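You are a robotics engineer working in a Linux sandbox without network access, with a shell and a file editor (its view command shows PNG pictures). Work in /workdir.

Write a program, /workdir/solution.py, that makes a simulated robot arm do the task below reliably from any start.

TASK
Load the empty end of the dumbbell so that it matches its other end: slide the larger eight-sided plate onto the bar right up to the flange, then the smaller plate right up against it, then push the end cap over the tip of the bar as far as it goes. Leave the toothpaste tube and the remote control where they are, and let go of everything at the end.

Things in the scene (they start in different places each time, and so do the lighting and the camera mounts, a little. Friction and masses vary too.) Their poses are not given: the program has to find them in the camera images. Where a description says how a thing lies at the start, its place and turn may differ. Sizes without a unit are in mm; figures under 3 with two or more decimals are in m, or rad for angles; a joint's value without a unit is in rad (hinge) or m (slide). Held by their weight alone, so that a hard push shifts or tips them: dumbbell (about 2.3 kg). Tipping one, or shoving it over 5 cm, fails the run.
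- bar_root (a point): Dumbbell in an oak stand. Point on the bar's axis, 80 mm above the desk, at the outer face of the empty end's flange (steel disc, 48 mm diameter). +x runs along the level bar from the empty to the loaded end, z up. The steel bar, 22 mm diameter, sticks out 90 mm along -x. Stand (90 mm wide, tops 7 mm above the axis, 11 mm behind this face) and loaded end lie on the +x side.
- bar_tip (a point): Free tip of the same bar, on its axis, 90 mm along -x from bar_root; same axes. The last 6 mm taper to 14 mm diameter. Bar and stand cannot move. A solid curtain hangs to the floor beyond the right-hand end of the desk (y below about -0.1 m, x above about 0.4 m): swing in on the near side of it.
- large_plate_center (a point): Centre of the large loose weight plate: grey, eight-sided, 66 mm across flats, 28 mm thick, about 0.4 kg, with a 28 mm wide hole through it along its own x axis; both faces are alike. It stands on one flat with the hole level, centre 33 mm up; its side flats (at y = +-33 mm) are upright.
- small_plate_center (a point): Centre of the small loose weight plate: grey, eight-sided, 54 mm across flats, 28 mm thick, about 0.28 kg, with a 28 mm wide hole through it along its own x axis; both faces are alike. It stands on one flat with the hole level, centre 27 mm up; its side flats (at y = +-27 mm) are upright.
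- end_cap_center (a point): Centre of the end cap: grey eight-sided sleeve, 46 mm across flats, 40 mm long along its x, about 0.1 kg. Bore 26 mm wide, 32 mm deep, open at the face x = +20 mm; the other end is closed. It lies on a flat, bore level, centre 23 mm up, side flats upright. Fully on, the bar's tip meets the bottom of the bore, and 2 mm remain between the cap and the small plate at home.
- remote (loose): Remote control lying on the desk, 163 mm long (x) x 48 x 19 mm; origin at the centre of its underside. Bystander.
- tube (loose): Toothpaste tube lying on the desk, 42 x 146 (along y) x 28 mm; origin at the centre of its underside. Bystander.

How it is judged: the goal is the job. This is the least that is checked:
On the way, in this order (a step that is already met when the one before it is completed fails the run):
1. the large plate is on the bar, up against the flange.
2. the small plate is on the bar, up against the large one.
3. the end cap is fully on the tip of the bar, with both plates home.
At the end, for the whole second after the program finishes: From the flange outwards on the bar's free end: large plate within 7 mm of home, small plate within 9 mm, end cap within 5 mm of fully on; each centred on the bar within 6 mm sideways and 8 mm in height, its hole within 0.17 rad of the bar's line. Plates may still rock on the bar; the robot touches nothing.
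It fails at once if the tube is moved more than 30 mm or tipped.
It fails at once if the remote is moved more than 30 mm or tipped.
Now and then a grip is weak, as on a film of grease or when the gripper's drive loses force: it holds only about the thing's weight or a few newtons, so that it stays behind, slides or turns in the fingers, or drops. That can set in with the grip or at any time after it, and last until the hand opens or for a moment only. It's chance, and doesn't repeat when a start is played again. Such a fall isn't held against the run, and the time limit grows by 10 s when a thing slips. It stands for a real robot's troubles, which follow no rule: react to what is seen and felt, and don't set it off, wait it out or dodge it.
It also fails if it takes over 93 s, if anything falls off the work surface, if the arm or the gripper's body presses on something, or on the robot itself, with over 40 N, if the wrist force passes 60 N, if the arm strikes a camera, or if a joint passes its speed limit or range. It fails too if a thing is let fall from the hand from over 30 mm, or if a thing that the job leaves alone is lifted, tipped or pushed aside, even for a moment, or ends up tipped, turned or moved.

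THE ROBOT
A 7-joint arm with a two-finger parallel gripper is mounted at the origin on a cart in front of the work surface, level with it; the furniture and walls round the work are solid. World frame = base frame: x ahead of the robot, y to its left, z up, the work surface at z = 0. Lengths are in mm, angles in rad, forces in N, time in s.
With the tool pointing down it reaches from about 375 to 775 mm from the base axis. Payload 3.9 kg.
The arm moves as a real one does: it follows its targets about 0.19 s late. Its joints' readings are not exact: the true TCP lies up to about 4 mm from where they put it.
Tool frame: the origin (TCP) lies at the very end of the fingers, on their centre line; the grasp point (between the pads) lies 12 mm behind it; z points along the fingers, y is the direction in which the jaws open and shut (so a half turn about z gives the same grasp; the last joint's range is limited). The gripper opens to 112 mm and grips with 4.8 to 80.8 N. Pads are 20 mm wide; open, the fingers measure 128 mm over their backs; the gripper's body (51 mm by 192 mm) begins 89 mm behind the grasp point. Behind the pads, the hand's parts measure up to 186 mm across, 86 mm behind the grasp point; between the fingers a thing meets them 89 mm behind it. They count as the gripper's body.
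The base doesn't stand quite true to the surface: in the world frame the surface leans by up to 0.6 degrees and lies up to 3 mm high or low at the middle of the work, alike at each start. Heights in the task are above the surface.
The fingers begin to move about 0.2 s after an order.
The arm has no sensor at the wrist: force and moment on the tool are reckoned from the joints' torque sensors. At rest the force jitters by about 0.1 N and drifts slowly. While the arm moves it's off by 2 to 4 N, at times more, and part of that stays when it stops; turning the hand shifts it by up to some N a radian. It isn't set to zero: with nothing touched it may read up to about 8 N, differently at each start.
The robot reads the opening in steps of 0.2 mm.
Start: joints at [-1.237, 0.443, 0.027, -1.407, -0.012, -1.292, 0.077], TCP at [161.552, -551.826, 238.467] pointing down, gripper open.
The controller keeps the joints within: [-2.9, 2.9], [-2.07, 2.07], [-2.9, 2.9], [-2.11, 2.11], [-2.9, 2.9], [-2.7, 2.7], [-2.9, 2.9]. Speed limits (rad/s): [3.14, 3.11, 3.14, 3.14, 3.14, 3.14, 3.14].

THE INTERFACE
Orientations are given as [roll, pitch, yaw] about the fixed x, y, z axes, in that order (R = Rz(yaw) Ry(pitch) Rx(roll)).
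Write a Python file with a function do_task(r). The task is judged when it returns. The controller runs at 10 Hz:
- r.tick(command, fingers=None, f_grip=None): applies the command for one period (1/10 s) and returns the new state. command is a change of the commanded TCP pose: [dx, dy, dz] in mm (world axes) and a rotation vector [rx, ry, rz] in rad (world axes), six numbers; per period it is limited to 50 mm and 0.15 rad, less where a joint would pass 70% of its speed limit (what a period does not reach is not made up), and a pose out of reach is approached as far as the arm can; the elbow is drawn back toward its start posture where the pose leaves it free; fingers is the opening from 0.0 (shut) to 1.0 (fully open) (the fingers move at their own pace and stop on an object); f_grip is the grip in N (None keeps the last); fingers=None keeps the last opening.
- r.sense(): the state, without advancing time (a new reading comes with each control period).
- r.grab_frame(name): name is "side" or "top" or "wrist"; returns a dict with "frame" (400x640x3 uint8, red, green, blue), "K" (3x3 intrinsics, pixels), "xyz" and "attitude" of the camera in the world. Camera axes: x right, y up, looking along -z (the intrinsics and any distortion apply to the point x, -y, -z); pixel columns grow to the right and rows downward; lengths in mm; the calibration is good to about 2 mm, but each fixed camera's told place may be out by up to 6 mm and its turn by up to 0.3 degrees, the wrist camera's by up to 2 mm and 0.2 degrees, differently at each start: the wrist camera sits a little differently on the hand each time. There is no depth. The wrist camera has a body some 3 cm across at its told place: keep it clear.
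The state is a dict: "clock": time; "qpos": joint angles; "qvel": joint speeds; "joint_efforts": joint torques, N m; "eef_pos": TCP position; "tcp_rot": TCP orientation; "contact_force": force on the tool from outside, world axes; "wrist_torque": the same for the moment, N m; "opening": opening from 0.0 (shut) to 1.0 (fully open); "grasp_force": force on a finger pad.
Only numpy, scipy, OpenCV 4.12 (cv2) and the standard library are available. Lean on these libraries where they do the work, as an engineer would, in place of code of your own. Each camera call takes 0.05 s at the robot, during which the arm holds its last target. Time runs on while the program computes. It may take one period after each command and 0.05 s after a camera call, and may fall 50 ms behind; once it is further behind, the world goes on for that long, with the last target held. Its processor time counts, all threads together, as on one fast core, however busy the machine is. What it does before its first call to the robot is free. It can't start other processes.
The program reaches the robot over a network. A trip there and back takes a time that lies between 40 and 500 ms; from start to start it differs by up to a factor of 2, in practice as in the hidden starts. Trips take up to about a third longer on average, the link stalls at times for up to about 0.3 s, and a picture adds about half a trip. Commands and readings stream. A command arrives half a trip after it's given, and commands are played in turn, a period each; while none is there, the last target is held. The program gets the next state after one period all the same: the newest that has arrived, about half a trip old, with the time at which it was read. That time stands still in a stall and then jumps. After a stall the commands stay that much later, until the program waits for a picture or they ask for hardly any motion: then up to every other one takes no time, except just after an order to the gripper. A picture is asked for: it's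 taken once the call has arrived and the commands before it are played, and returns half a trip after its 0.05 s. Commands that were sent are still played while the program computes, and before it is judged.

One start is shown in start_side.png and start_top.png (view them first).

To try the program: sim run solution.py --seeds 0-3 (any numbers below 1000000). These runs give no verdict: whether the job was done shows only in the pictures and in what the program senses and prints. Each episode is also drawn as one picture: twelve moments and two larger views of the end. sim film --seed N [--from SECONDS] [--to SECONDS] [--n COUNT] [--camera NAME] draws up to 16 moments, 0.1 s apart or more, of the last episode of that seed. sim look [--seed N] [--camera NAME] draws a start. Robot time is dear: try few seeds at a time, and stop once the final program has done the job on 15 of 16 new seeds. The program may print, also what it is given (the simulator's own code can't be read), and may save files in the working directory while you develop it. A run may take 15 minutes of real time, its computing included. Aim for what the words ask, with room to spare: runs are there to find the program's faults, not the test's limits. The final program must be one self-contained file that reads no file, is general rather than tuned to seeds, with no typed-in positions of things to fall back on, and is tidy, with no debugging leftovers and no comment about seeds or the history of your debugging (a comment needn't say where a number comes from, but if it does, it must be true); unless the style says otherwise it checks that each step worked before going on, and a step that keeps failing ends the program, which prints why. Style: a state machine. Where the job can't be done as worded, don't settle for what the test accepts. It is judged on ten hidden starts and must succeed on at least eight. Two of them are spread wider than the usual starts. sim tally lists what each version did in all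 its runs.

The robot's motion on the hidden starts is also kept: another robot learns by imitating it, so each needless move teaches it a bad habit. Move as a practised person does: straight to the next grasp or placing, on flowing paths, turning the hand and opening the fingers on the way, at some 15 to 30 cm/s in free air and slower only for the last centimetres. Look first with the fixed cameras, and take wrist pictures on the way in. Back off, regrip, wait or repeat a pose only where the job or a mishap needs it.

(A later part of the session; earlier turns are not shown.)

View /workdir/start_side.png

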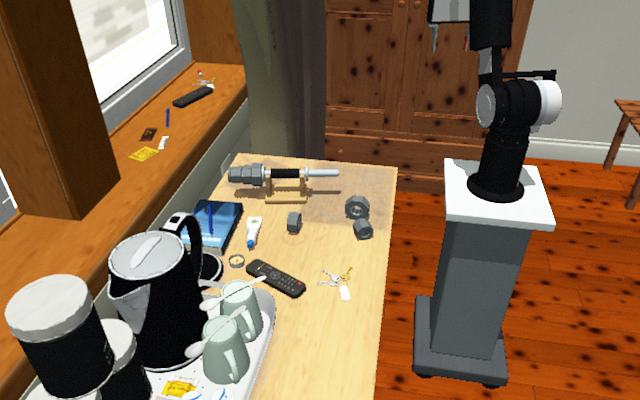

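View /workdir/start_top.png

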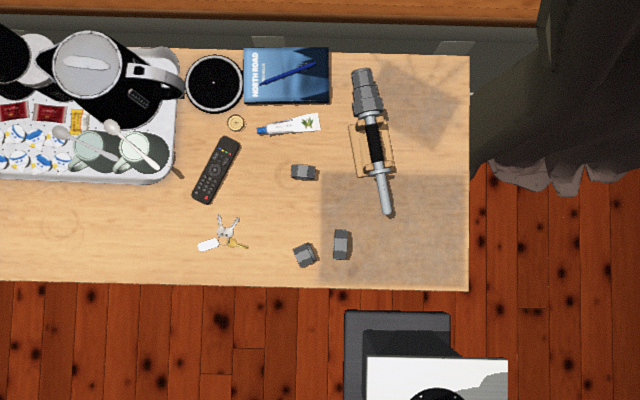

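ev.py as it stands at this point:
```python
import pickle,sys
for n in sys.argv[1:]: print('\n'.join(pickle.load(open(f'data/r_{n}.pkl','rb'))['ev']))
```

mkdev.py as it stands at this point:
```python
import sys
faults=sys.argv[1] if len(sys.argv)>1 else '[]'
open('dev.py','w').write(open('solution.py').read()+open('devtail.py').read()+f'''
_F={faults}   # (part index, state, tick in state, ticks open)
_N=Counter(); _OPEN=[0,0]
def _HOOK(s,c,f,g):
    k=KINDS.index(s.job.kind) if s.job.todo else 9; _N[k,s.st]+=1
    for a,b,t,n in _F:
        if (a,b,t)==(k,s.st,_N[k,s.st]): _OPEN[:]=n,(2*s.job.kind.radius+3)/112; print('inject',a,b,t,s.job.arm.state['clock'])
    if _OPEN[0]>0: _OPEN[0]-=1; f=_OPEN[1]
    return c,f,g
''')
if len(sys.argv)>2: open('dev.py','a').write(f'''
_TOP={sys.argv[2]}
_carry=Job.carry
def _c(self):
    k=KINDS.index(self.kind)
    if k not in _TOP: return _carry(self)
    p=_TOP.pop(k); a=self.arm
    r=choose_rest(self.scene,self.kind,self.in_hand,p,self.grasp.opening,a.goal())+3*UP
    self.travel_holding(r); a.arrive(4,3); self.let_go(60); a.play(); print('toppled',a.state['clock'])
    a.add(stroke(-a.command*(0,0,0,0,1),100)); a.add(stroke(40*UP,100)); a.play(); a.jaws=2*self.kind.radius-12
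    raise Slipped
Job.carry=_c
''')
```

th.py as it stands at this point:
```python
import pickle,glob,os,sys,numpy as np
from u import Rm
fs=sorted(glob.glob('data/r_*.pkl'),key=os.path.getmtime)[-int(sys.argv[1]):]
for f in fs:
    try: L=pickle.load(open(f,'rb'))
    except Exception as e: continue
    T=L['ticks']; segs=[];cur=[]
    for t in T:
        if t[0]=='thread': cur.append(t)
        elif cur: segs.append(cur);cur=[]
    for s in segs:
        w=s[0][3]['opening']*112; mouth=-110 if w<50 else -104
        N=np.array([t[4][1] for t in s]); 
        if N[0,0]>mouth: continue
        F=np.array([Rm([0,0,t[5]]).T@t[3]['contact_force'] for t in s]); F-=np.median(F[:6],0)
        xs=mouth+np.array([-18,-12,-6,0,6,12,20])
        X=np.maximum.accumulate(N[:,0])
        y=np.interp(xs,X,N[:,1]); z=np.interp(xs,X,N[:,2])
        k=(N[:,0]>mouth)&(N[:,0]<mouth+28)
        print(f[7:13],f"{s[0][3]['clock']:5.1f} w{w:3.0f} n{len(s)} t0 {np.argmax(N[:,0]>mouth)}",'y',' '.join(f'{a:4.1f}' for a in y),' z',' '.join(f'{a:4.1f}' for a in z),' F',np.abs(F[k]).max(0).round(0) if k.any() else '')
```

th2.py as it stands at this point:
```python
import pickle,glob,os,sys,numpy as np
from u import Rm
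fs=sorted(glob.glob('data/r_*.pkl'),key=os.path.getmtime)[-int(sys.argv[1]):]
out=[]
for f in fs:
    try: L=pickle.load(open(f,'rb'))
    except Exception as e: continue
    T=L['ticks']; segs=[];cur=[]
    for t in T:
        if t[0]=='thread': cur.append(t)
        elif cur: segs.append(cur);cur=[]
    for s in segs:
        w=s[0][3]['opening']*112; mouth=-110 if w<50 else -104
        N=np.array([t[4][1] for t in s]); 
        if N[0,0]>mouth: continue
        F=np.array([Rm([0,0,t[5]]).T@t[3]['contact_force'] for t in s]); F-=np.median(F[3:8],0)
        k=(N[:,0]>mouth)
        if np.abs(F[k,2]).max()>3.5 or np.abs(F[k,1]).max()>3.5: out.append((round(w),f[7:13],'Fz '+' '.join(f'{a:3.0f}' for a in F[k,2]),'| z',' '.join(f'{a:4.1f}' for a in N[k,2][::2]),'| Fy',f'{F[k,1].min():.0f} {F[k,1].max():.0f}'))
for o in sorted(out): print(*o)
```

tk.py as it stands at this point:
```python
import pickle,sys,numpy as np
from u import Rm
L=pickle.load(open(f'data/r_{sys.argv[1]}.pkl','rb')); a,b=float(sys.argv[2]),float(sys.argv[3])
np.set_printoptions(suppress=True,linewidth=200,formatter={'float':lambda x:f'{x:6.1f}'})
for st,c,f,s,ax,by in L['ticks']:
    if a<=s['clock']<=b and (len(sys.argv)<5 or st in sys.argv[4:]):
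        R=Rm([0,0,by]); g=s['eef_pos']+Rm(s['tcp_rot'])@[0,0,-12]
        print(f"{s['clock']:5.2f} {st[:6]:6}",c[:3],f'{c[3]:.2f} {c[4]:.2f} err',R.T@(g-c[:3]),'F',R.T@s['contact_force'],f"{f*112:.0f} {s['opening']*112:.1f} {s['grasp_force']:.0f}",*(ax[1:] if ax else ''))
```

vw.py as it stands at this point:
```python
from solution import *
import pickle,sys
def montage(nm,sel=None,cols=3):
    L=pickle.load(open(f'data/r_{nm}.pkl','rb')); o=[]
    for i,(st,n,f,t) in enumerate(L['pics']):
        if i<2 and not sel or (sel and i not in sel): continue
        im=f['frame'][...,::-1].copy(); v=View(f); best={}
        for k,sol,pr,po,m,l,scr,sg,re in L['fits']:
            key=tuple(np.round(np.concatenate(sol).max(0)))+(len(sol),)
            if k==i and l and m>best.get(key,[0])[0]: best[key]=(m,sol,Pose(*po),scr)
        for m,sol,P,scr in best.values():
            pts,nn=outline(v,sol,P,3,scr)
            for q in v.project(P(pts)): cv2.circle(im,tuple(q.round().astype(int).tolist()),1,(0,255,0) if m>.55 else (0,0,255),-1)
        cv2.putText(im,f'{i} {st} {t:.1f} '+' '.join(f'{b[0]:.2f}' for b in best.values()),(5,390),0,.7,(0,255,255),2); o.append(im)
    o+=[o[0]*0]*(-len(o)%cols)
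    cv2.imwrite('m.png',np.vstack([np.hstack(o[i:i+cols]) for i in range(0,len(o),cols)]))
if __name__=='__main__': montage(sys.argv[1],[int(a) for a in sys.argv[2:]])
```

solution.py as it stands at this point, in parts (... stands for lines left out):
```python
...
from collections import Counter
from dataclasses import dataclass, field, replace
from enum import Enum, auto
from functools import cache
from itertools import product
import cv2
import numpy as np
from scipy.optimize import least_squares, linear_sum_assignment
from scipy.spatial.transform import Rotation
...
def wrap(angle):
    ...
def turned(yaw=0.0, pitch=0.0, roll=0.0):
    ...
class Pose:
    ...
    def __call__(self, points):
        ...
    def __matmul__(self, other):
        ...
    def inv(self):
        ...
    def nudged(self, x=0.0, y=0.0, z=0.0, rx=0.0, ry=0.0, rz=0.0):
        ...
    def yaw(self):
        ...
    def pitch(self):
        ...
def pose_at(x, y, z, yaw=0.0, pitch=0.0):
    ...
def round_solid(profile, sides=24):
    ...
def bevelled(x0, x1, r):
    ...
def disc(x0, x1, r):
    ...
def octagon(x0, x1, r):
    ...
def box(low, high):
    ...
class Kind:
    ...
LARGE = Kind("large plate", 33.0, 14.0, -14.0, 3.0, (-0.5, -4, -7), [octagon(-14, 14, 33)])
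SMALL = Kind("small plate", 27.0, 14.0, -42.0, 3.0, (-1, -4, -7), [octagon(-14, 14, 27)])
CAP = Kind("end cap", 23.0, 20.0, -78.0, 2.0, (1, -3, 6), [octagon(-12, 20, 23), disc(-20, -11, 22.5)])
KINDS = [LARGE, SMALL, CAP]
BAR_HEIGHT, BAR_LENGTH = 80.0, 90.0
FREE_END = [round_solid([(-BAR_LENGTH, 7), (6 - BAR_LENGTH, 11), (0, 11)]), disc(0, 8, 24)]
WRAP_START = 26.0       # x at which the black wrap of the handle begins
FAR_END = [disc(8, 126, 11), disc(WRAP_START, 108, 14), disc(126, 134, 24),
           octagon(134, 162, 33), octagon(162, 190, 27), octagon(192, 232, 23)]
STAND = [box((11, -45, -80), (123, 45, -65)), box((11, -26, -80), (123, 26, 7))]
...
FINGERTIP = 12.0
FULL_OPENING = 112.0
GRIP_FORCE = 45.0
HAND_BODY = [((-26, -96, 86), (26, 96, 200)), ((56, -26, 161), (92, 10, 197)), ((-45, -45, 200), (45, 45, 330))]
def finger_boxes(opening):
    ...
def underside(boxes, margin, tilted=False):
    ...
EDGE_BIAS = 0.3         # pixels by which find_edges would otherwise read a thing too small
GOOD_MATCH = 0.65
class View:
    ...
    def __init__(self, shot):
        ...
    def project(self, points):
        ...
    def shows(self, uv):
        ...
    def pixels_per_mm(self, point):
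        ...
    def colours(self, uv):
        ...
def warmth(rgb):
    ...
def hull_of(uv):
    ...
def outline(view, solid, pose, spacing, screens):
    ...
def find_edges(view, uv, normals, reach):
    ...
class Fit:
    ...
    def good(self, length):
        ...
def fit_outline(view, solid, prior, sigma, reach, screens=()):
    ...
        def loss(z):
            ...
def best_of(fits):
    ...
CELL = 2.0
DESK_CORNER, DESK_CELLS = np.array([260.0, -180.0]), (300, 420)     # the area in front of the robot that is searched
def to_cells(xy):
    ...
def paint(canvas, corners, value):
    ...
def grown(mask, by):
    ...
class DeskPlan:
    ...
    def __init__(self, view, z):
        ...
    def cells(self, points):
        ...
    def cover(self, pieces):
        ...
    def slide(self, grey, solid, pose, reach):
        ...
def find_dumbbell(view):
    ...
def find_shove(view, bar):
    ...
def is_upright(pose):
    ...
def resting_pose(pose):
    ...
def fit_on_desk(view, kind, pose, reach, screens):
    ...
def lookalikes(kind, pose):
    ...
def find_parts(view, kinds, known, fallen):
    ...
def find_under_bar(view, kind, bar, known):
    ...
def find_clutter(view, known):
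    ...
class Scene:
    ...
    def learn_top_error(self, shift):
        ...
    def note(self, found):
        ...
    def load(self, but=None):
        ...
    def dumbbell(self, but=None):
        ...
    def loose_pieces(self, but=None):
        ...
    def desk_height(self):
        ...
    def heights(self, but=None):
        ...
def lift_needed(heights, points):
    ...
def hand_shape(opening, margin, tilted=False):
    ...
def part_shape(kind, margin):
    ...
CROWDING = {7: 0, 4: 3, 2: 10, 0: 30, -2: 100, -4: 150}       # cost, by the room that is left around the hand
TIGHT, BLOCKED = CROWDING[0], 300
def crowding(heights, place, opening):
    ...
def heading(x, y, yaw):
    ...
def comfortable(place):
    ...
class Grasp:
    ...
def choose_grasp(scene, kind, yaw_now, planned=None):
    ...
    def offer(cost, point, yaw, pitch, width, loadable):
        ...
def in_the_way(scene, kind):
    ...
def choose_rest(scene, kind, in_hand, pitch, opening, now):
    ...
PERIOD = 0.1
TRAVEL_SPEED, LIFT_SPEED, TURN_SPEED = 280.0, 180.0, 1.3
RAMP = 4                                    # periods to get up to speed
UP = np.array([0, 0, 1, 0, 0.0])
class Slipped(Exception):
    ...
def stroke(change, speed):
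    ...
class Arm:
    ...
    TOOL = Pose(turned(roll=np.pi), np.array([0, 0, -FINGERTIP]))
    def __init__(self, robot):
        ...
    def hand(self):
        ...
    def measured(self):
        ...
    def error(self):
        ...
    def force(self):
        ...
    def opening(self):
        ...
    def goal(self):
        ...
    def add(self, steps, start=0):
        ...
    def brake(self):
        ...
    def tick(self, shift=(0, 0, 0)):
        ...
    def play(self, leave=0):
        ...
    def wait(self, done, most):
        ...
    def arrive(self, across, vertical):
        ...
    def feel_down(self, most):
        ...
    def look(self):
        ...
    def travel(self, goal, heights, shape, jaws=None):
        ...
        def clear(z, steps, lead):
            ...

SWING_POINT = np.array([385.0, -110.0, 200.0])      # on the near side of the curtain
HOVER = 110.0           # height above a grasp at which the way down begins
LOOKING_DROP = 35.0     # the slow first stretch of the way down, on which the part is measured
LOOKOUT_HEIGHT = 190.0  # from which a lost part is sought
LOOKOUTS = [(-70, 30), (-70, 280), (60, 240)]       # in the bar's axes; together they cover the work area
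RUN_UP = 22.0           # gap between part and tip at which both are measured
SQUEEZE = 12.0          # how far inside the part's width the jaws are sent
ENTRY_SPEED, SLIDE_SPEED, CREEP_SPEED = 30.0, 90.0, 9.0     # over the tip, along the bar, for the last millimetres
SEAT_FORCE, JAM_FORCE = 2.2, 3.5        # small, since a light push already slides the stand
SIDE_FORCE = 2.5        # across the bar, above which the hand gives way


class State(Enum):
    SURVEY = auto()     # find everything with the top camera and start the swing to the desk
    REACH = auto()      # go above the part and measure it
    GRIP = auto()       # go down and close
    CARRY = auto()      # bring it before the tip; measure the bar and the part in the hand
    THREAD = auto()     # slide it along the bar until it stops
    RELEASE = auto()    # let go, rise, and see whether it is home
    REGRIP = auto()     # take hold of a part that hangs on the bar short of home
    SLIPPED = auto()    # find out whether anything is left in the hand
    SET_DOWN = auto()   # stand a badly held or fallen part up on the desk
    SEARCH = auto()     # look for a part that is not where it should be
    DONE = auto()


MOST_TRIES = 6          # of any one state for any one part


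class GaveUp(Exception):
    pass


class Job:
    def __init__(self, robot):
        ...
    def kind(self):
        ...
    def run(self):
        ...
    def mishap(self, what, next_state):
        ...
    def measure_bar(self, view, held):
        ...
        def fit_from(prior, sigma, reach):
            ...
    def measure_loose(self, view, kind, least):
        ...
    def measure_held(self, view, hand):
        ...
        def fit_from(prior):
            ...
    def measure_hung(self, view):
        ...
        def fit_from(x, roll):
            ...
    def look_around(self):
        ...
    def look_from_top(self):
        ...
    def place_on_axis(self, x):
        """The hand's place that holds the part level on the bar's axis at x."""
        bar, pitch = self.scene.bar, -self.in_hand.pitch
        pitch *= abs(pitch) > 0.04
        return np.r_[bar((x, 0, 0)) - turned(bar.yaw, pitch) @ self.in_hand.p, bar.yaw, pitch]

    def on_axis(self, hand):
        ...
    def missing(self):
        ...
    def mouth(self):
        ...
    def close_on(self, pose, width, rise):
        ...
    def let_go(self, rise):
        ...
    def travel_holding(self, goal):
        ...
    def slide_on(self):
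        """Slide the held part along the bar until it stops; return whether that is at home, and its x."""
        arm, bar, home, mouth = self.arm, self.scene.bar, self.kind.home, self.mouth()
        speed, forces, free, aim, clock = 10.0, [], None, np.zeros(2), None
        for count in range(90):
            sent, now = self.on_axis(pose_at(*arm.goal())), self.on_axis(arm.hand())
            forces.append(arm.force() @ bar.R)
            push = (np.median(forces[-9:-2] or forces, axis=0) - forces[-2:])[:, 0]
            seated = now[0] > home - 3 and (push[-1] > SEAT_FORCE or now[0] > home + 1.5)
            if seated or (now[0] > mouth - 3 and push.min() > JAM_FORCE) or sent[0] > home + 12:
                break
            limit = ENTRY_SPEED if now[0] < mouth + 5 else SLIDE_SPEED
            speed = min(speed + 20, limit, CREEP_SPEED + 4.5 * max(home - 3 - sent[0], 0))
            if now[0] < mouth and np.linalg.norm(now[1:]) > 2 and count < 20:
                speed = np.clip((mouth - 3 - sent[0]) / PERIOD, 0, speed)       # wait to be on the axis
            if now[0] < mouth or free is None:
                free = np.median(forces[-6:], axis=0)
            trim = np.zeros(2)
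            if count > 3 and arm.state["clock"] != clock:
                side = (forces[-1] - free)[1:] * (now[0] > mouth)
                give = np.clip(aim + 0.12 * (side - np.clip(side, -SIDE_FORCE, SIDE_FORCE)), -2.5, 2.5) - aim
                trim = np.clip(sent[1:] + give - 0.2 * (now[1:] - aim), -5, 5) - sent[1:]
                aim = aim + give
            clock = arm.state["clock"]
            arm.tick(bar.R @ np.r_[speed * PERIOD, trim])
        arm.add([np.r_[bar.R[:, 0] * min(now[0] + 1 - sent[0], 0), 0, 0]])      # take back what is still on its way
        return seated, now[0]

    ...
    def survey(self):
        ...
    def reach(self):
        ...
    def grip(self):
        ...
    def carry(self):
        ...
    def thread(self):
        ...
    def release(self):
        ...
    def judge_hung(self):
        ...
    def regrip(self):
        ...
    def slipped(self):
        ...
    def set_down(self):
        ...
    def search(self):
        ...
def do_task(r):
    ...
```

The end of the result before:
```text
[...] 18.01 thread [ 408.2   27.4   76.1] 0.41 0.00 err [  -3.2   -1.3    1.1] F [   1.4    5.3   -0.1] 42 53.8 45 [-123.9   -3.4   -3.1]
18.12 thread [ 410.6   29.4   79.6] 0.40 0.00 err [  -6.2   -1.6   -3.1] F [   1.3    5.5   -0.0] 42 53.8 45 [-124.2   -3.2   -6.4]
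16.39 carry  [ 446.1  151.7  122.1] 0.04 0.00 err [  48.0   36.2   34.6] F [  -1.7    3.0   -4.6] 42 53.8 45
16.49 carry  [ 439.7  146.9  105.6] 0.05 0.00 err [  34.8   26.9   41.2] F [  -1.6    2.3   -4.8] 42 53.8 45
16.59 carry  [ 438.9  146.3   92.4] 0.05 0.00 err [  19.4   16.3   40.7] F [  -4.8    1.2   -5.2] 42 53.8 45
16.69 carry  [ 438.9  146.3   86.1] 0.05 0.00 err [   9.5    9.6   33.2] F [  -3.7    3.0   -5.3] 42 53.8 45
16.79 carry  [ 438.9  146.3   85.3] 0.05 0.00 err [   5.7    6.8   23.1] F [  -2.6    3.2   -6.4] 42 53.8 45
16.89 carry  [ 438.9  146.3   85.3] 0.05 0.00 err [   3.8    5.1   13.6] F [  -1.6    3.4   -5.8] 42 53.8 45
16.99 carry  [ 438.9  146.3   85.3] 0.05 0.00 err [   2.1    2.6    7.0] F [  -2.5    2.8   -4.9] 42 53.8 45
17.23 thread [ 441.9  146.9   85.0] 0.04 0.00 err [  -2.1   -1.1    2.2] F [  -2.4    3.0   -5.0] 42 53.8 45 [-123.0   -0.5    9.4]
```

```bash
cd /workdir && python3 ev.py 407.72 | sed -n 12,24p; python3 - <<'E'
s=open('solution.py').read()
a=s.index("            if now[0] < mouth or free is None:"); b=s.index("        arm.add([np.r_[bar.R[:, 0] * min(now[0] + 1")
s=s[:a]+'''            give = np.zeros(2)
            if now[0] < mouth or free is None:
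                free = np.median(forces[-6:], axis=0)
            elif arm.state["clock"] > clock:
                side = (forces[-1] - free)[1:]
                give = np.clip(sent[1:] + 0.12 * (side - np.clip(side, -SIDE_FORCE, SIDE_FORCE)), -3, 3) - sent[1:]
            clock = arm.state["clock"]
            arm.tick(bar.R @ np.r_[speed * PERIOD, give])
'''+s[b:]
s=s.replace("speed, forces, free, aim, clock = 10.0, [], None, np.zeros(2), None","speed, forces, free, clock = 10.0, [], None, None")
open('solution.py','w').write(s)
E
python3 mkdev.py "[]"; sim run dev.py --seeds 1005-1005 | grep -v drawn;  sim run dev.py --seeds 1010-1011 | grep -v drawn; python3 th.py 3; python3 th2.py 3
```

```text
11.3 release large plate
     measure_hung  True [(0.93, 134)] [-14.2   0.9  -0.7] yaw -0.002 pitch -0.020 roll -0.006 bar [522.1  76.3  75.3]
12.3 reach small plate
     measure_loose small plate True [(0.88, 174)] [574.3 297.7  22.3] yaw 0.063 pitch -0.000 roll 0.000
     measure_loose end cap True [(0.82, 178), (0.51, 190), (0.68, 180), (0.51, 194)] [536.9 480.3  18.3] yaw -0.697 pitch -0.000 roll 0.000
     grasp [5.7326e+02 2.9765e+02 2.1290e+01 6.0000e-02 0.0000e+00] open 72.0 True
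14.3 grip small plate
     in_hand [ 0.9  0.  -0.2] opening 53.8
15.7 carry small plate
     measure_held  True [(0.95, 175)] [ 3.2 -0.9 -8.5] yaw -0.000 pitch -0.010 roll 0.002
     measure_bar  True [(0.99, 148)] [522.1  76.9  75.1] yaw 0.402 pitch -0.000 roll 0.000
17.8 thread small plate
20.6 release small plate
seed 1005: ran (34.41 s, 0.33 s of it while the program computed)
  peaks (forces smoothed over 0.04 s; joint_speed as a share of its limit): {'wrist_N': 6.86, 'joint_speed': 0.53}
  printed:
    DONE 33.1
    log 386.17
1 run
seed 1010: ran (33.07 s, 0.33 s of it while the program computed)
  peaks (forces smoothed over 0.04 s; joint_speed as a share of its limit): {'wrist_N': 8.35, 'joint_speed': 0.39}
  printed:
    DONE 31.7
    log 407.72
seed 1011: ran (31.57 s, 0.3 s of it while the program computed)
  peaks (forces smoothed over 0.04 s; joint_speed as a share of its limit): {'wrist_N': 8.28, 'joint_speed': 0.44}
  printed:
    DONE 30.2
    log 391.50
2 run
386.17   8.8 w 66 n31 t0 11 y -0.3 -0.4 -0.4 -0.4 -0.4 -0.4 -0.5  z  0.5  0.5  0.6  0.6  0.7  0.7  0.8  F [1. 1. 2.]
386.17  18.5 w 54 n27 t0 11 y -1.9 -2.6 -1.1 -0.6 -0.4 -0.2  0.2  z  1.4  1.1  0.7  0.7  0.7  0.6  0.7  F [1. 1. 2.]
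386.17  29.6 w 46 n23 t0 10 y -0.3 -0.4 -0.4 -0.4 -0.4 -0.4 -0.4  z  1.2  0.5  0.5  0.6  0.7  0.7  0.7  F [1. 1. 2.]
391.50   8.3 w 66 n29 t0 11 y -0.4 -0.1 -0.2 -0.3 -0.3 -0.3  0.5  z  1.5  0.6  0.6  0.6  0.6  0.7  0.8  F [1. 1. 2.]
391.50  17.4 w 54 n29 t0 11 y -1.2  0.7  1.9  0.2 -0.2 -0.5 -1.2  z  0.0  0.1  0.4  0.5  0.7  0.6  0.8  F [1. 2. 1.]
391.50  26.9 w 46 n22 t0 10 y -1.2 -0.6 -0.7 -1.2 -1.7 -1.2 -0.1  z  0.1  0.2  0.5  0.6  0.7  0.7  0.6  F [2. 2. 3.]
407.72   8.5 w 66 n30 t0 10 y -0.2  0.6  0.7  0.4 -0.2 -0.4 -0.6  z  1.2  0.5  0.5  0.5  0.6  0.7  0.8  F [2. 1. 1.]
407.72  18.0 w 54 n27 t0 11 y -0.8 -1.8 -2.0 -0.6 -0.2 -0.0  0.2  z  1.0  0.6  0.7  0.6  0.7  0.6  0.7  F [2. 2. 2.]
407.72  28.5 w 46 n22 t0 10 y -0.3 -0.8 -1.4 -1.7 -1.1 -0.6 -0.3  z  1.9  0.6  0.6  0.8  0.7  0.7  0.7  F [2. 2. 1.]
```

```bash
cd /workdir && python3 - <<'E'
s=open('solution.py').read()
s=s.replace("return np.r_[bar((x, 0, 0)) - turned(bar.yaw, pitch)","return np.r_[bar((x, 0, -RIDE_HEIGHT)) - turned(bar.yaw, pitch)")
s=s.replace("SQUEEZE = 12.0 ","RIDE_HEIGHT = 0.8       # by which the hand moves above its commanded path along the bar\nSQUEEZE = 12.0 ",1)
open('solution.py','w').write(s)
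E
python3 mkdev.py "[]"; cat >> dev.py <<'E'
_OFF={0:(5,0),1:(0,9),2:(0,-4)}
_mb=Job.measure_bar
def _m(self,view,held):
    out=_mb(self,view,held); k=KINDS.index(self.kind); print('bar',self.scene.bar.p.round(1),round(self.scene.bar.yaw,3))
    if k in _OFF:
        y,z=_OFF.pop(k); self.in_hand=self.in_hand.nudged(y=-y,z=-z)
    return out
Job.measure_bar=_m
E
sim run dev.py --seeds 1011-1011 | grep -v drawn; python3 ev.py 391.50 | grep -E "hung|thread"; python3 th2.py 1
```

```text
seed 1011: ran (40.79 s, 0.64 s of it while the program computed)
  peaks (forces smoothed over 0.04 s; joint_speed as a share of its limit): {'wrist_N': 15.47, 'joint_speed': 0.44}
  printed:
    bar [564.5 152.1  78. ] 0.046
    15.5 s, small plate: it slipped in the fingers
    bar [565.1 154.8  78. ] 0.024
    24.6 s, small plate: it catches on the tip
    bar [565.3 153.4  77.6] 0.031
    bar [565.3 153.6  77.6] 0.032
    35.5 s, end cap: it catches on the tip
    bar [570.6 153.9  77.7] 0.031
    DONE 39.4
    log 391.50
1 run
7.9 thread large plate
     measure_hung  True [(0.93, 136)] [-14.8   1.7  -2. ] yaw -0.004 pitch -0.021 roll 0.039 bar [565.5 152.1  78. ]
     measure_hung  False [(0.05, 44), (0.05, 44), (0.0, 40), (0.0, 52), (0.04, 50)]  bar [565.8 152.2  78. ]
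22.4 thread small plate
24.7 thread small plate
     measure_hung  True [(0.97, 84)] [-43.   -0.5  -2.4] yaw -0.002 pitch -0.005 roll 0.012 bar [565.8 153.5  77.6]
33.5 thread end cap
35.6 thread end cap
     measure_hung  True [(0.96, 120)] [-79.6  -0.6  -1.7] yaw 0.000 pitch 0.007 roll 0.008 bar [571.1 153.9  77.7]
46 391.50 Fz   5  12   9   8  12   1   0 | z  0.0 -0.4 -0.2 -2.2 | Fy -1 2
54 391.50 Fz   2  -4  -4  -4  -6  -5   2 | z -0.4 -1.1 -0.6 -2.6 | Fy -1 1
```

```bash
cd /workdir && python3 ev.py 391.50 | sed -n 12,34p; python3 tk.py 391.50 14.4 17.6; sim film --seed 1011 --from 14 --to 21.5 --n 16 --camera wrist
```

```text
11.0 release large plate
     measure_hung  True [(0.93, 136)] [-14.8   1.7  -2. ] yaw -0.004 pitch -0.021 roll 0.039 bar [565.5 152.1  78. ]
12.0 reach small plate
     measure_loose small plate True [(0.91, 174)] [585.9 255.3  25. ] yaw 2.984 pitch -0.000 roll 0.000
     measure_loose end cap False [(0.74, 68), (0.51, 70), (0.65, 66), (0.52, 64)] [552.  354.3  23. ] yaw 0.004 pitch -0.000 roll 0.000
     grasp [ 5.8488e+02  2.5549e+02  3.1030e+01 -1.6000e-01  0.0000e+00] open 72.0 True
13.5 grip small plate
     in_hand [ 0.9  0.  -7.2] opening 53.8
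14.9 carry small plate
15.5 slipped small plate
15.7 search small plate
     measure_hung  False [(0.05, 44), (0.05, 44), (0.0, 40), (0.0, 52), (0.04, 50)]  bar [565.8 152.2  78. ]
17.1 reach small plate
     measure_loose small plate True [(0.91, 174)] [584.  254.1  25. ] yaw 2.989 pitch -0.000 roll 0.000
     measure_loose end cap False [(0.9, 80), (0.58, 80), (0.74, 76), (0.55, 74)] [552.  354.3  23. ] yaw 0.004 pitch -0.000 roll 0.000
     grasp [ 5.8304e+02  2.5423e+02  3.1030e+01 -1.5000e-01  0.0000e+00] open 72.0 True
18.7 grip small plate
     in_hand [ 0.8  0.  -7.3] opening 53.8
20.1 carry small plate
     measure_held  True [(0.92, 150)] [ 1.3 -0.1 -5.1] yaw -0.000 pitch -0.016 roll 0.002
     measure_bar  True [(0.99, 148)] [565.1 154.8  78. ] yaw 0.024 pitch -0.000 roll 0.000
22.4 thread small plate
24.6 carry small plate
14.49 grip   [ 584.9  255.5   31.2] -0.16 0.00 err [   0.0   -1.2    1.8] F [  -2.0    1.5   -1.2] 42 72.0 0
14.59 grip   [ 584.9  255.5   32.2] -0.16 0.00 err [   0.1   -0.4    0.2] F [  -2.1    1.5   -1.5] 42 72.0 0
14.69 grip   [ 584.9  255.5   34.0] -0.16 0.00 err [   0.1   -0.2   -1.7] F [  -1.9    1.0   -0.8] 42 69.9 0
14.79 grip   [ 584.9  255.5   35.9] -0.16 0.00 err [   0.1   -0.1   -3.6] F [  -2.0    0.9   -0.6] 42 59.4 0
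14.89 grip   [ 584.9  255.5   36.9] -0.16 0.00 err [   0.1   -0.1   -4.6] F [  -1.8    0.2   -0.3] 42 53.8 45
14.99 carry  [ 584.9  255.5   37.7] -0.16 0.00 err [  -0.4   -0.3   -5.4] F [  -1.1    1.7   -0.8] 42 53.8 45
15.09 carry  [ 584.9  255.5   43.1] -0.16 0.00 err [  -1.6   -0.9  -10.7] F [  -1.3    2.0   -3.0] 42 53.8 23
15.19 carry  [ 584.9  255.5   55.1] -0.16 0.00 err [  -2.7   -0.9  -21.0] F [  -1.7    2.7   -5.3] 42 53.8 22
15.29 carry  [ 584.9  255.5   71.9] -0.16 0.00 err [  -3.2   -0.9  -32.5] F [  -4.4    2.6   -4.3] 42 53.8 22
15.39 carry  [ 584.9  255.5   89.3] -0.16 0.00 err [  -2.2   -0.5  -39.0] F [  -3.0    1.4   -4.7] 42 52.8 22
15.49 carry  [ 584.9  255.5  106.7] -0.16 0.00 err [  -0.8    0.3  -40.8] F [  -2.1    1.8   -2.1] 42 43.3 0
15.59 slippe [ 584.4  255.1  117.2] -0.16 0.00 err [   0.2    1.3  -34.2] F [  -2.6    3.2   -2.5] 42 42.1 0
15.69 slippe [ 584.2  255.0  120.7] -0.16 0.00 err [   0.4    2.0  -21.3] F [  -2.4    0.8   -0.8] 42 41.9 0
15.79 search [ 584.2  255.0  120.7] -0.16 0.00 err [   0.2    2.4   -8.9] F [  -2.5    1.4   -0.9] 68 41.9 0
15.89 search [ 584.2  255.0  120.7] -0.16 0.00 err [   0.1    1.7   -2.5] F [  -3.4    2.5   -1.7] 68 41.9 0
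15.99 search [ 584.2  255.0  120.7] -0.16 0.00 err [  -0.1    0.6   -0.5] F [  -3.9    1.6   -1.8] 68 44.0 0
16.09 search [ 584.2  255.0  120.7] -0.16 0.00 err [  -0.2   -0.1   -0.2] F [  -3.1    1.2   -1.8] 68 54.5 0
16.19 search [ 584.2  255.0  120.7] -0.16 0.00 err [  -0.1   -0.5   -0.0] F [  -3.0    2.2   -2.2] 68 65.4 0
16.29 search [ 584.2  255.0  121.4] -0.16 0.00 err [  -0.1   -0.6   -0.6] F [  -3.3    2.4   -2.1] 68 67.7 0
16.39 search [ 584.2  255.0  127.5] -0.16 0.00 err [  -0.0   -0.6   -6.4] F [  -2.9    2.3   -2.1] 68 68.0 0
16.49 search [ 584.2  255.0  140.1] -0.16 0.00 err [  -0.2   -0.6  -17.8] F [  -2.2    2.5   -2.4] 68 68.0 0
16.59 search [ 584.2  255.0  155.3] -0.16 0.00 err [  -0.3   -0.6  -28.3] F [  -3.8    1.6   -2.7] 68 68.0 0
16.69 search [ 584.2  255.0  170.6] -0.16 0.00 err [  -0.2   -0.5  -33.8] F [  -2.8    3.4   -2.6] 68 68.0 0
16.79 search [ 584.2  255.0  183.1] -0.16 0.00 err [   0.1   -0.3  -32.9] F [  -2.3    3.3   -3.7] 68 68.0 0
16.89 search [ 584.2  255.0  189.2] -0.16 0.00 err [   0.3   -0.0  -24.4] F [  -1.6    3.2   -2.6] 68 68.0 0
16.99 search [ 584.2  255.0  190.0] -0.16 0.00 err [   0.4    0.2  -12.5] F [  -2.5    2.6   -1.3] 68 68.0 0
17.09 search [ 584.2  255.0  190.0] -0.16 0.00 err [   0.3    0.3   -4.4] F [  -2.6    2.5   -2.4] 68 68.0 0
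picture: /workdir/pics/part_3_1011.png
```

```bash
cd /workdir && awk 'length>120' solution.py; sed -n '/def slide_on/,/# -- the states/p' solution.py; md5sum solution.py; sim run solution.py --seeds 2000-2007 | grep -v drawn
```

```text
    def slide_on(self):
        """Slide the held part along the bar until it stops; return whether that is at home, and its x."""
        arm, bar, home, mouth = self.arm, self.scene.bar, self.kind.home, self.mouth()
        speed, forces, free, clock = 10.0, [], None, None
        for count in range(90):
            sent, now = self.on_axis(pose_at(*arm.goal())), self.on_axis(arm.hand())
            forces.append(arm.force() @ bar.R)
            push = (np.median(forces[-9:-2] or forces, axis=0) - forces[-2:])[:, 0]
            seated = now[0] > home - 3 and (push[-1] > SEAT_FORCE or now[0] > home + 1.5)
            if seated or (now[0] > mouth - 3 and push.min() > JAM_FORCE) or sent[0] > home + 12:
                break
            limit = ENTRY_SPEED if now[0] < mouth + 5 else SLIDE_SPEED
            speed = min(speed + 20, limit, CREEP_SPEED + 4.5 * max(home - 3 - sent[0], 0))
            if now[0] < mouth and np.linalg.norm(now[1:]) > 2 and count < 20:
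                speed = np.clip((mouth - 3 - sent[0]) / PERIOD, 0, speed)       # wait to be on the axis
            give = np.zeros(2)
            if now[0] < mouth or free is None:
                free = np.median(forces[-6:], axis=0)
            elif arm.state["clock"] > clock:
                side = (forces[-1] - free)[1:]
                give = np.clip(sent[1:] + 0.12 * (side - np.clip(side, -SIDE_FORCE, SIDE_FORCE)), -3, 3) - sent[1:]
            clock = arm.state["clock"]
            arm.tick(bar.R @ np.r_[speed * PERIOD, give])
        arm.add([np.r_[bar.R[:, 0] * min(now[0] + 1 - sent[0], 0), 0, 0]])      # take back what is still on its way
        return seated, now[0]

    # -- the states
ba3c5137a056d28fd6a9bafd5fe6504b  solution.py
seed 2000: ran (48.89 s, 0.98 s of it while the program computed)
  peaks (forces smoothed over 0.04 s; joint_speed as a share of its limit): {'wrist_N': 5.86, 'joint_speed': 0.46}
  printed:
    14.1 s, small plate: the wrist camera does not show it where it was
    20.4 s, small plate: the wrist camera does not show it where it was
    26.2 s, small plate: the wrist camera does not show it where it was
    32.1 s, small plate: the wrist camera does not show it where it was
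    38.1 s, small plate: the wrist camera does not show it where it was
    44.0 s, small plate: the wrist camera does not show it where it was
    Giving up: REACH keeps failing for the small plate; last, the wrist camera does not show it where it was.
seed 2001: ran (34.38 s, 0.28 s of it while the program computed)
  peaks (forces smoothed over 0.04 s; joint_speed as a share of its limit): {'wrist_N': 6.77, 'joint_speed': 0.33}
  printed:
    Both plates and the end cap are home.
seed 2002: ran (32.41 s, 0.26 s of it while the program computed)
  peaks (forces smoothed over 0.04 s; joint_speed as a share of its limit): {'wrist_N': 7.51, 'joint_speed': 0.18}
  printed:
    Both plates and the end cap are home.
seed 2003: ran (34.07 s, 0.24 s of it while the program computed)
  peaks (forces smoothed over 0.04 s; joint_speed as a share of its limit): {'wrist_N': 7.13, 'joint_speed': 0.49}
  printed:
    Both plates and the end cap are home.
seed 2004: ran (32.93 s, 0.23 s of it while the program computed)
  peaks (forces smoothed over 0.04 s; joint_speed as a share of its limit): {'wrist_N': 8.76, 'joint_speed': 0.29}
  printed:
    Both plates and the end cap are home.
seed 2005: ran (32.43 s, 0.22 s of it while the program computed)
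  peaks (forces smoothed over 0.04 s; joint_speed as a share of its limit): {'wrist_N': 8.03, 'joint_speed': 0.52}
  printed:
    Both plates and the end cap are home.
seed 2006: ran (37.48 s, 0.25 s of it while the program computed)
  peaks (forces smoothed over 0.04 s; joint_speed as a share of its limit): {'wrist_N': 7.23, 'joint_speed': 0.47}
  printed:
    25.2 s, end cap: it lies differently than it seemed to
    Both plates and the end cap are home.
seed 2007: ran (34.18 s, 0.22 s of it while the program computed)
  peaks (forces smoothed over 0.04 s; joint_speed as a share of its limit): {'wrist_N': 6.19, 'joint_speed': 0.3}
  printed:
    Both plates and the end cap are home.
8 run
```

```bash
cd /workdir && python3 mkdev.py "[]"; sed -i 's/^MOST_TRIES = 6/MOST_TRIES = 2/' dev.py; sim run dev.py --seeds 2000-2000 | grep -v drawn | tee o.txt; n=$(grep -o 'log .*' o.txt | cut -d' ' -f2); python3 ev.py $n; python3 vw.py $n; ls pics | grep _2000
```

View /workdir/m.png

```text
seed 2000: ran (25.82 s, 0.85 s of it while the program computed)
  peaks (forces smoothed over 0.04 s; joint_speed as a share of its limit): {'wrist_N': 5.87, 'joint_speed': 0.46}
  printed:
    14.3 s, small plate: the wrist camera does not show it where it was
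    20.8 s, small plate: the wrist camera does not show it where it was
    GAVEUP REACH keeps failing for the small plate; last, the wrist camera does not show it where it was
    log 395.87
1 run
0.0 survey large plate
2.3 reach large plate
     measure_loose large plate True [(0.7, 202)] [366.3 268.9  33. ] yaw 1.649 pitch -0.000 roll 0.000
     measure_loose small plate False [(0.7, 70)] [340.8 347.9  27. ] yaw 0.008 pitch -0.000 roll 0.000
     measure_loose end cap True [(0.97, 134), (0.48, 125), (0.72, 125), (0.44, 128)] [502.6 325.4  23. ] yaw 0.086 pitch -0.000 roll 0.000
     grasp [366.28 269.42  32.    -1.49   0.  ] open 84.0 True
4.7 grip large plate
     in_hand [-0.5  0.  -0.8] opening 65.8
6.0 carry large plate
     measure_held  True [(0.94, 138)] [-1.9 -0.  -0.8] yaw -0.000 pitch 0.017 roll 0.004
     measure_bar  True [(0.99, 175)] [585.8 129.7  81.1] yaw 0.215 pitch -0.000 roll 0.000
8.1 thread large plate
11.2 release large plate
     measure_hung  True [(0.97, 131)] [-14.5  -0.7  -3.2] yaw 0.001 pitch -0.012 roll -0.001 bar [586.5 129.8  81.1]
12.2 reach small plate
     measure_loose small plate False [(0.62, 173)] [340.8 347.9  27. ] yaw 0.008 pitch -0.000 roll 0.000
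     grasp [366.28 269.42  32.    -1.49   0.  ] open 84.0 True
14.3 search small plate
18.1 reach small plate
     measure_loose small plate False [(0.64, 176)] [340.7 347.8  27. ] yaw 0.004 pitch -0.000 roll 0.000
     grasp [366.28 269.42  32.    -1.49   0.  ] open 84.0 True
20.8 search small plate
film_63_2000.png
film_64_2000.png
```

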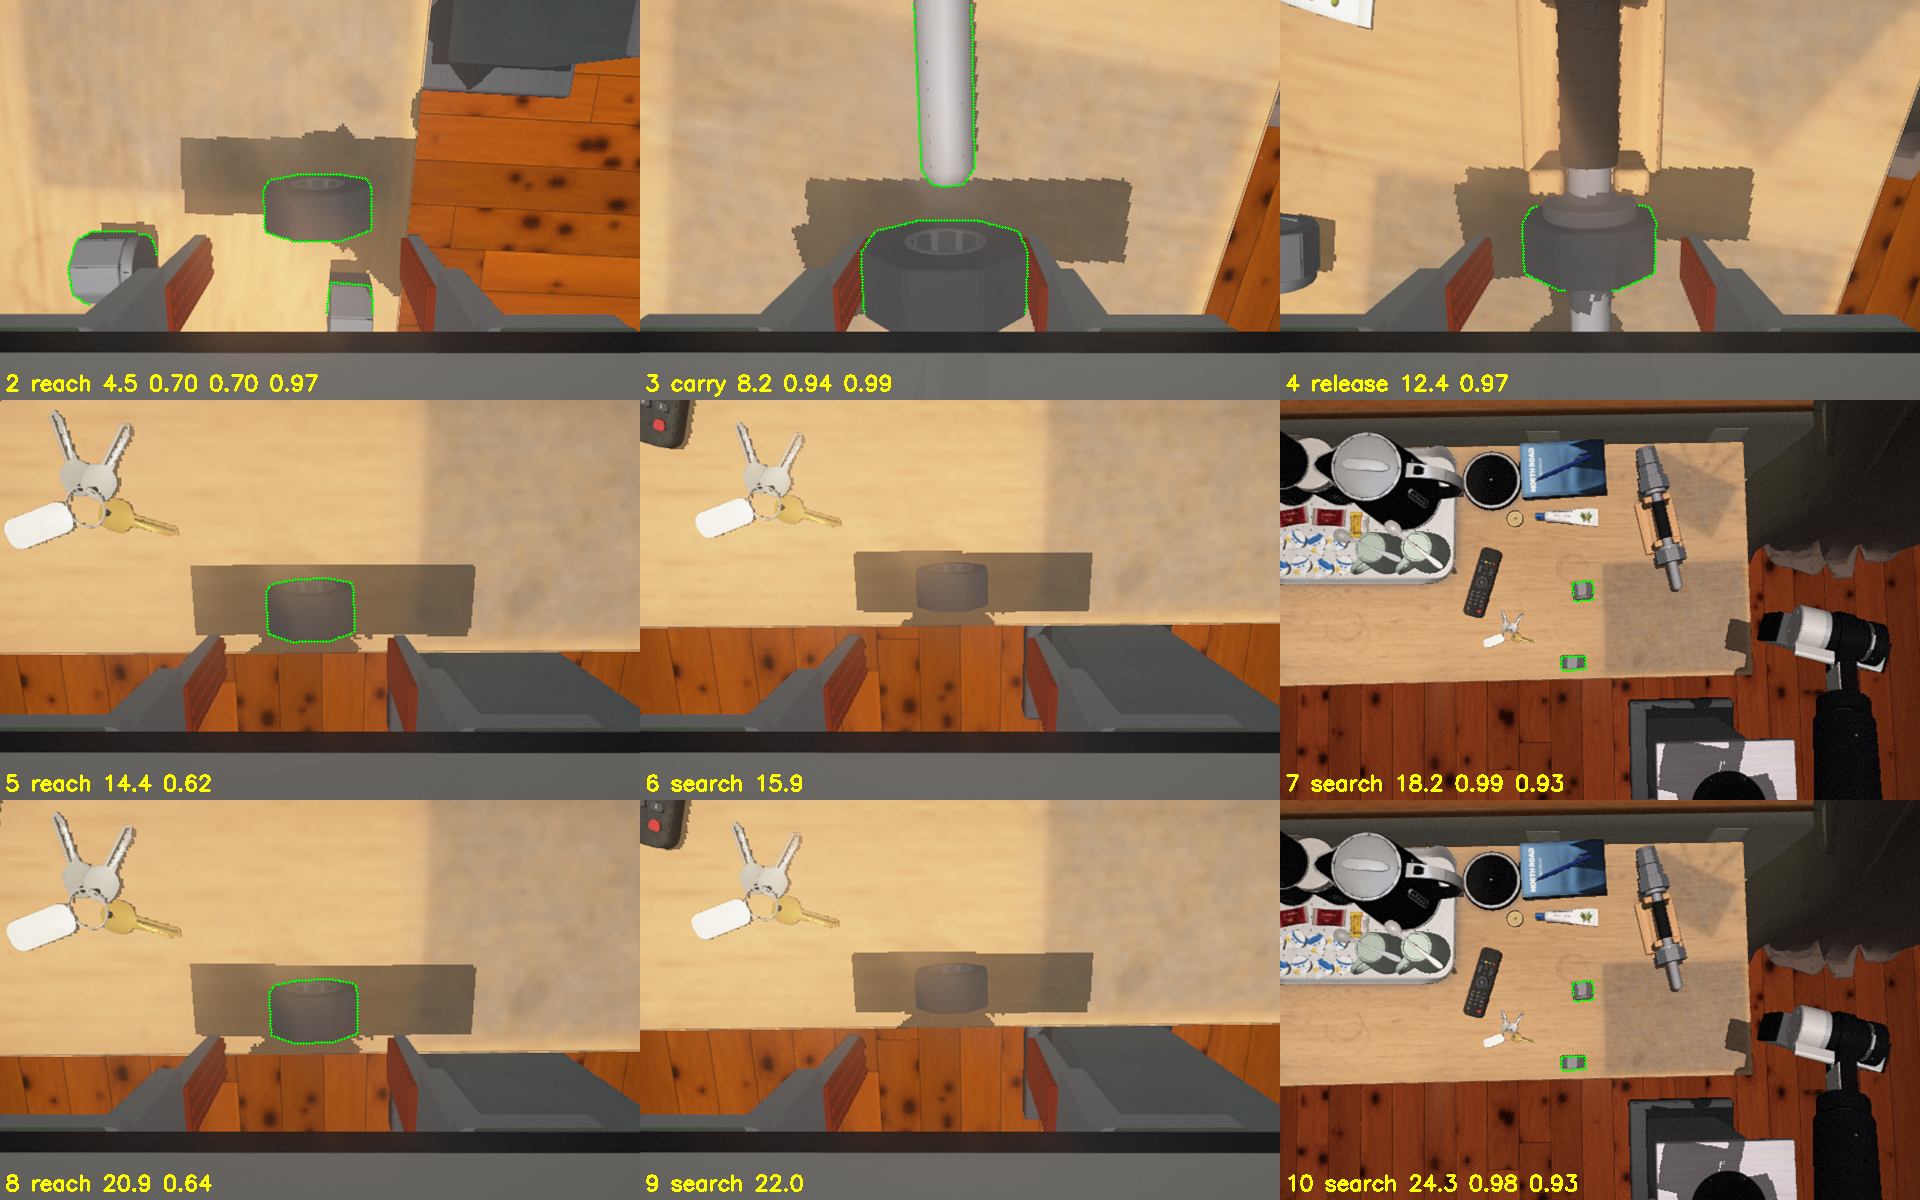

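```bash
cd /workdir && cat > e1.py <<'E'
import pickle,numpy as np,cv2
import solution as S
np.set_printoptions(suppress=True,linewidth=200,precision=2)
L=pickle.load(open('data/r_395.87.pkl','rb'))
f=[f for f in L['fits'] if f[0]==5][0]
v=S.View(L['pics'][5][2]); pose=S.Pose(*f[3])
p,n=S.outline(v,f[1],pose,10,f[6]); uv=v.project(pose(p))
print('black',(L['pics'][5][2]['frame'].astype(float)-v.rgb).max((0,1)))
for u,m in zip(uv,n):
    c=v.colours((u+np.arange(-4,5,2)[:,None]*m)[None])[0]
    print(u.round(),c[0].round(),c[-1].round(),S.warmth(c))
ims=[]
for i in (5,6,2):
    v=S.View(L['pics'][i][2]); w=S.warmth(v.rgb)
    ims.append(np.vstack([L['pics'][i][2]['frame'][...,::-1],cv2.applyColorMap(np.uint8(np.clip((w+0.1)/0.5,0,1)*255),cv2.COLORMAP_TURBO)]))
cv2.imwrite('m.png',np.hstack(ims))
E
python3 e1.py; ls data/*.pkl | wc -l
```

View /workdir/m.png

```text
black [23.32 22.52 22.59]
[354. 231.] [70. 58. 52.] [138. 105.  68.] [0.13 0.17 0.31 0.33 0.32]
[345. 235.] [71. 58. 51.] [102.  74.  47.] [0.15 0.15 0.27 0.33 0.34]
[336. 238.] [71. 58. 52.] [103.  75.  48.] [0.15 0.15 0.26 0.33 0.34]
[326. 241.] [72. 60. 55.] [103.  76.  49.] [0.13 0.12 0.28 0.34 0.34]
[316. 241.] [72. 59. 55.] [102.  75.  48.] [0.13 0.13 0.28 0.33 0.33]
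[306. 241.] [73. 61. 55.] [104.  75.  50.] [0.13 0.12 0.27 0.34 0.33]
[296. 242.] [70. 60. 55.] [102.  75.  48.] [0.11 0.11 0.26 0.34 0.34]
[286. 240.] [64. 55. 52.] [100.  75.  48.] [0.1  0.09 0.24 0.32 0.33]
[276. 237.] [60. 54. 51.] [99. 75. 48.] [0.08 0.07 0.23 0.33 0.33]
[268. 233.] [60. 54. 51.] [103.  78.  50.] [0.07 0.06 0.28 0.32 0.33]
[267. 223.] [62. 55. 53.] [105.  80.  52.] [0.07 0.07 0.25 0.32 0.32]
[267. 213.] [63. 57. 53.] [104.  79.  50.] [0.08 0.08 0.26 0.33 0.33]
[266. 203.] [67. 59. 54.] [106.  81.  52.] [0.1  0.09 0.27 0.31 0.32]
[265. 193.] [76. 64. 55.] [108.  83.  54.] [0.15 0.13 0.27 0.32 0.32]
[271. 184.] [86. 70. 55.] [119.  92.  60.] [0.21 0.2  0.25 0.32 0.31]
[281. 182.] [98. 79. 58.] [127. 100.  65.] [0.24 0.25 0.27 0.32 0.31]
[290. 180.] [106.  87.  68.] [127.  98.  64.] [0.2  0.23 0.27 0.32 0.31]
[300. 179.] [110.  94.  76.] [128.  99.  64.] [0.18 0.22 0.27 0.31 0.32]
[310. 179.] [104.  86.  68.] [125.  97.  64.] [0.19 0.2  0.27 0.31 0.31]
[320. 178.] [103.  89.  75.] [120.  93.  60.] [0.15 0.2  0.26 0.31 0.31]
[330. 179.] [90. 77. 66.] [116.  89.  58.] [0.15 0.18 0.26 0.31 0.31]
[340. 180.] [74. 62. 51.] [111.  86.  56.] [0.17 0.16 0.25 0.31 0.31]
[350. 182.] [66. 57. 48.] [110.  85.  54.] [0.14 0.13 0.27 0.32 0.32]
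[353. 191.] [69. 61. 53.] [105.  80.  51.] [0.13 0.1  0.26 0.32 0.32]
[353. 201.] [70. 61. 54.] [103.  79.  50.] [0.12 0.11 0.25 0.32 0.33]
[354. 211.] [70. 61. 54.] [101.  76.  49.] [0.12 0.11 0.26 0.33 0.33]
[354. 221.] [70. 59. 52.] [104.  79.  50.] [0.13 0.13 0.26 0.32 0.32]
35
```

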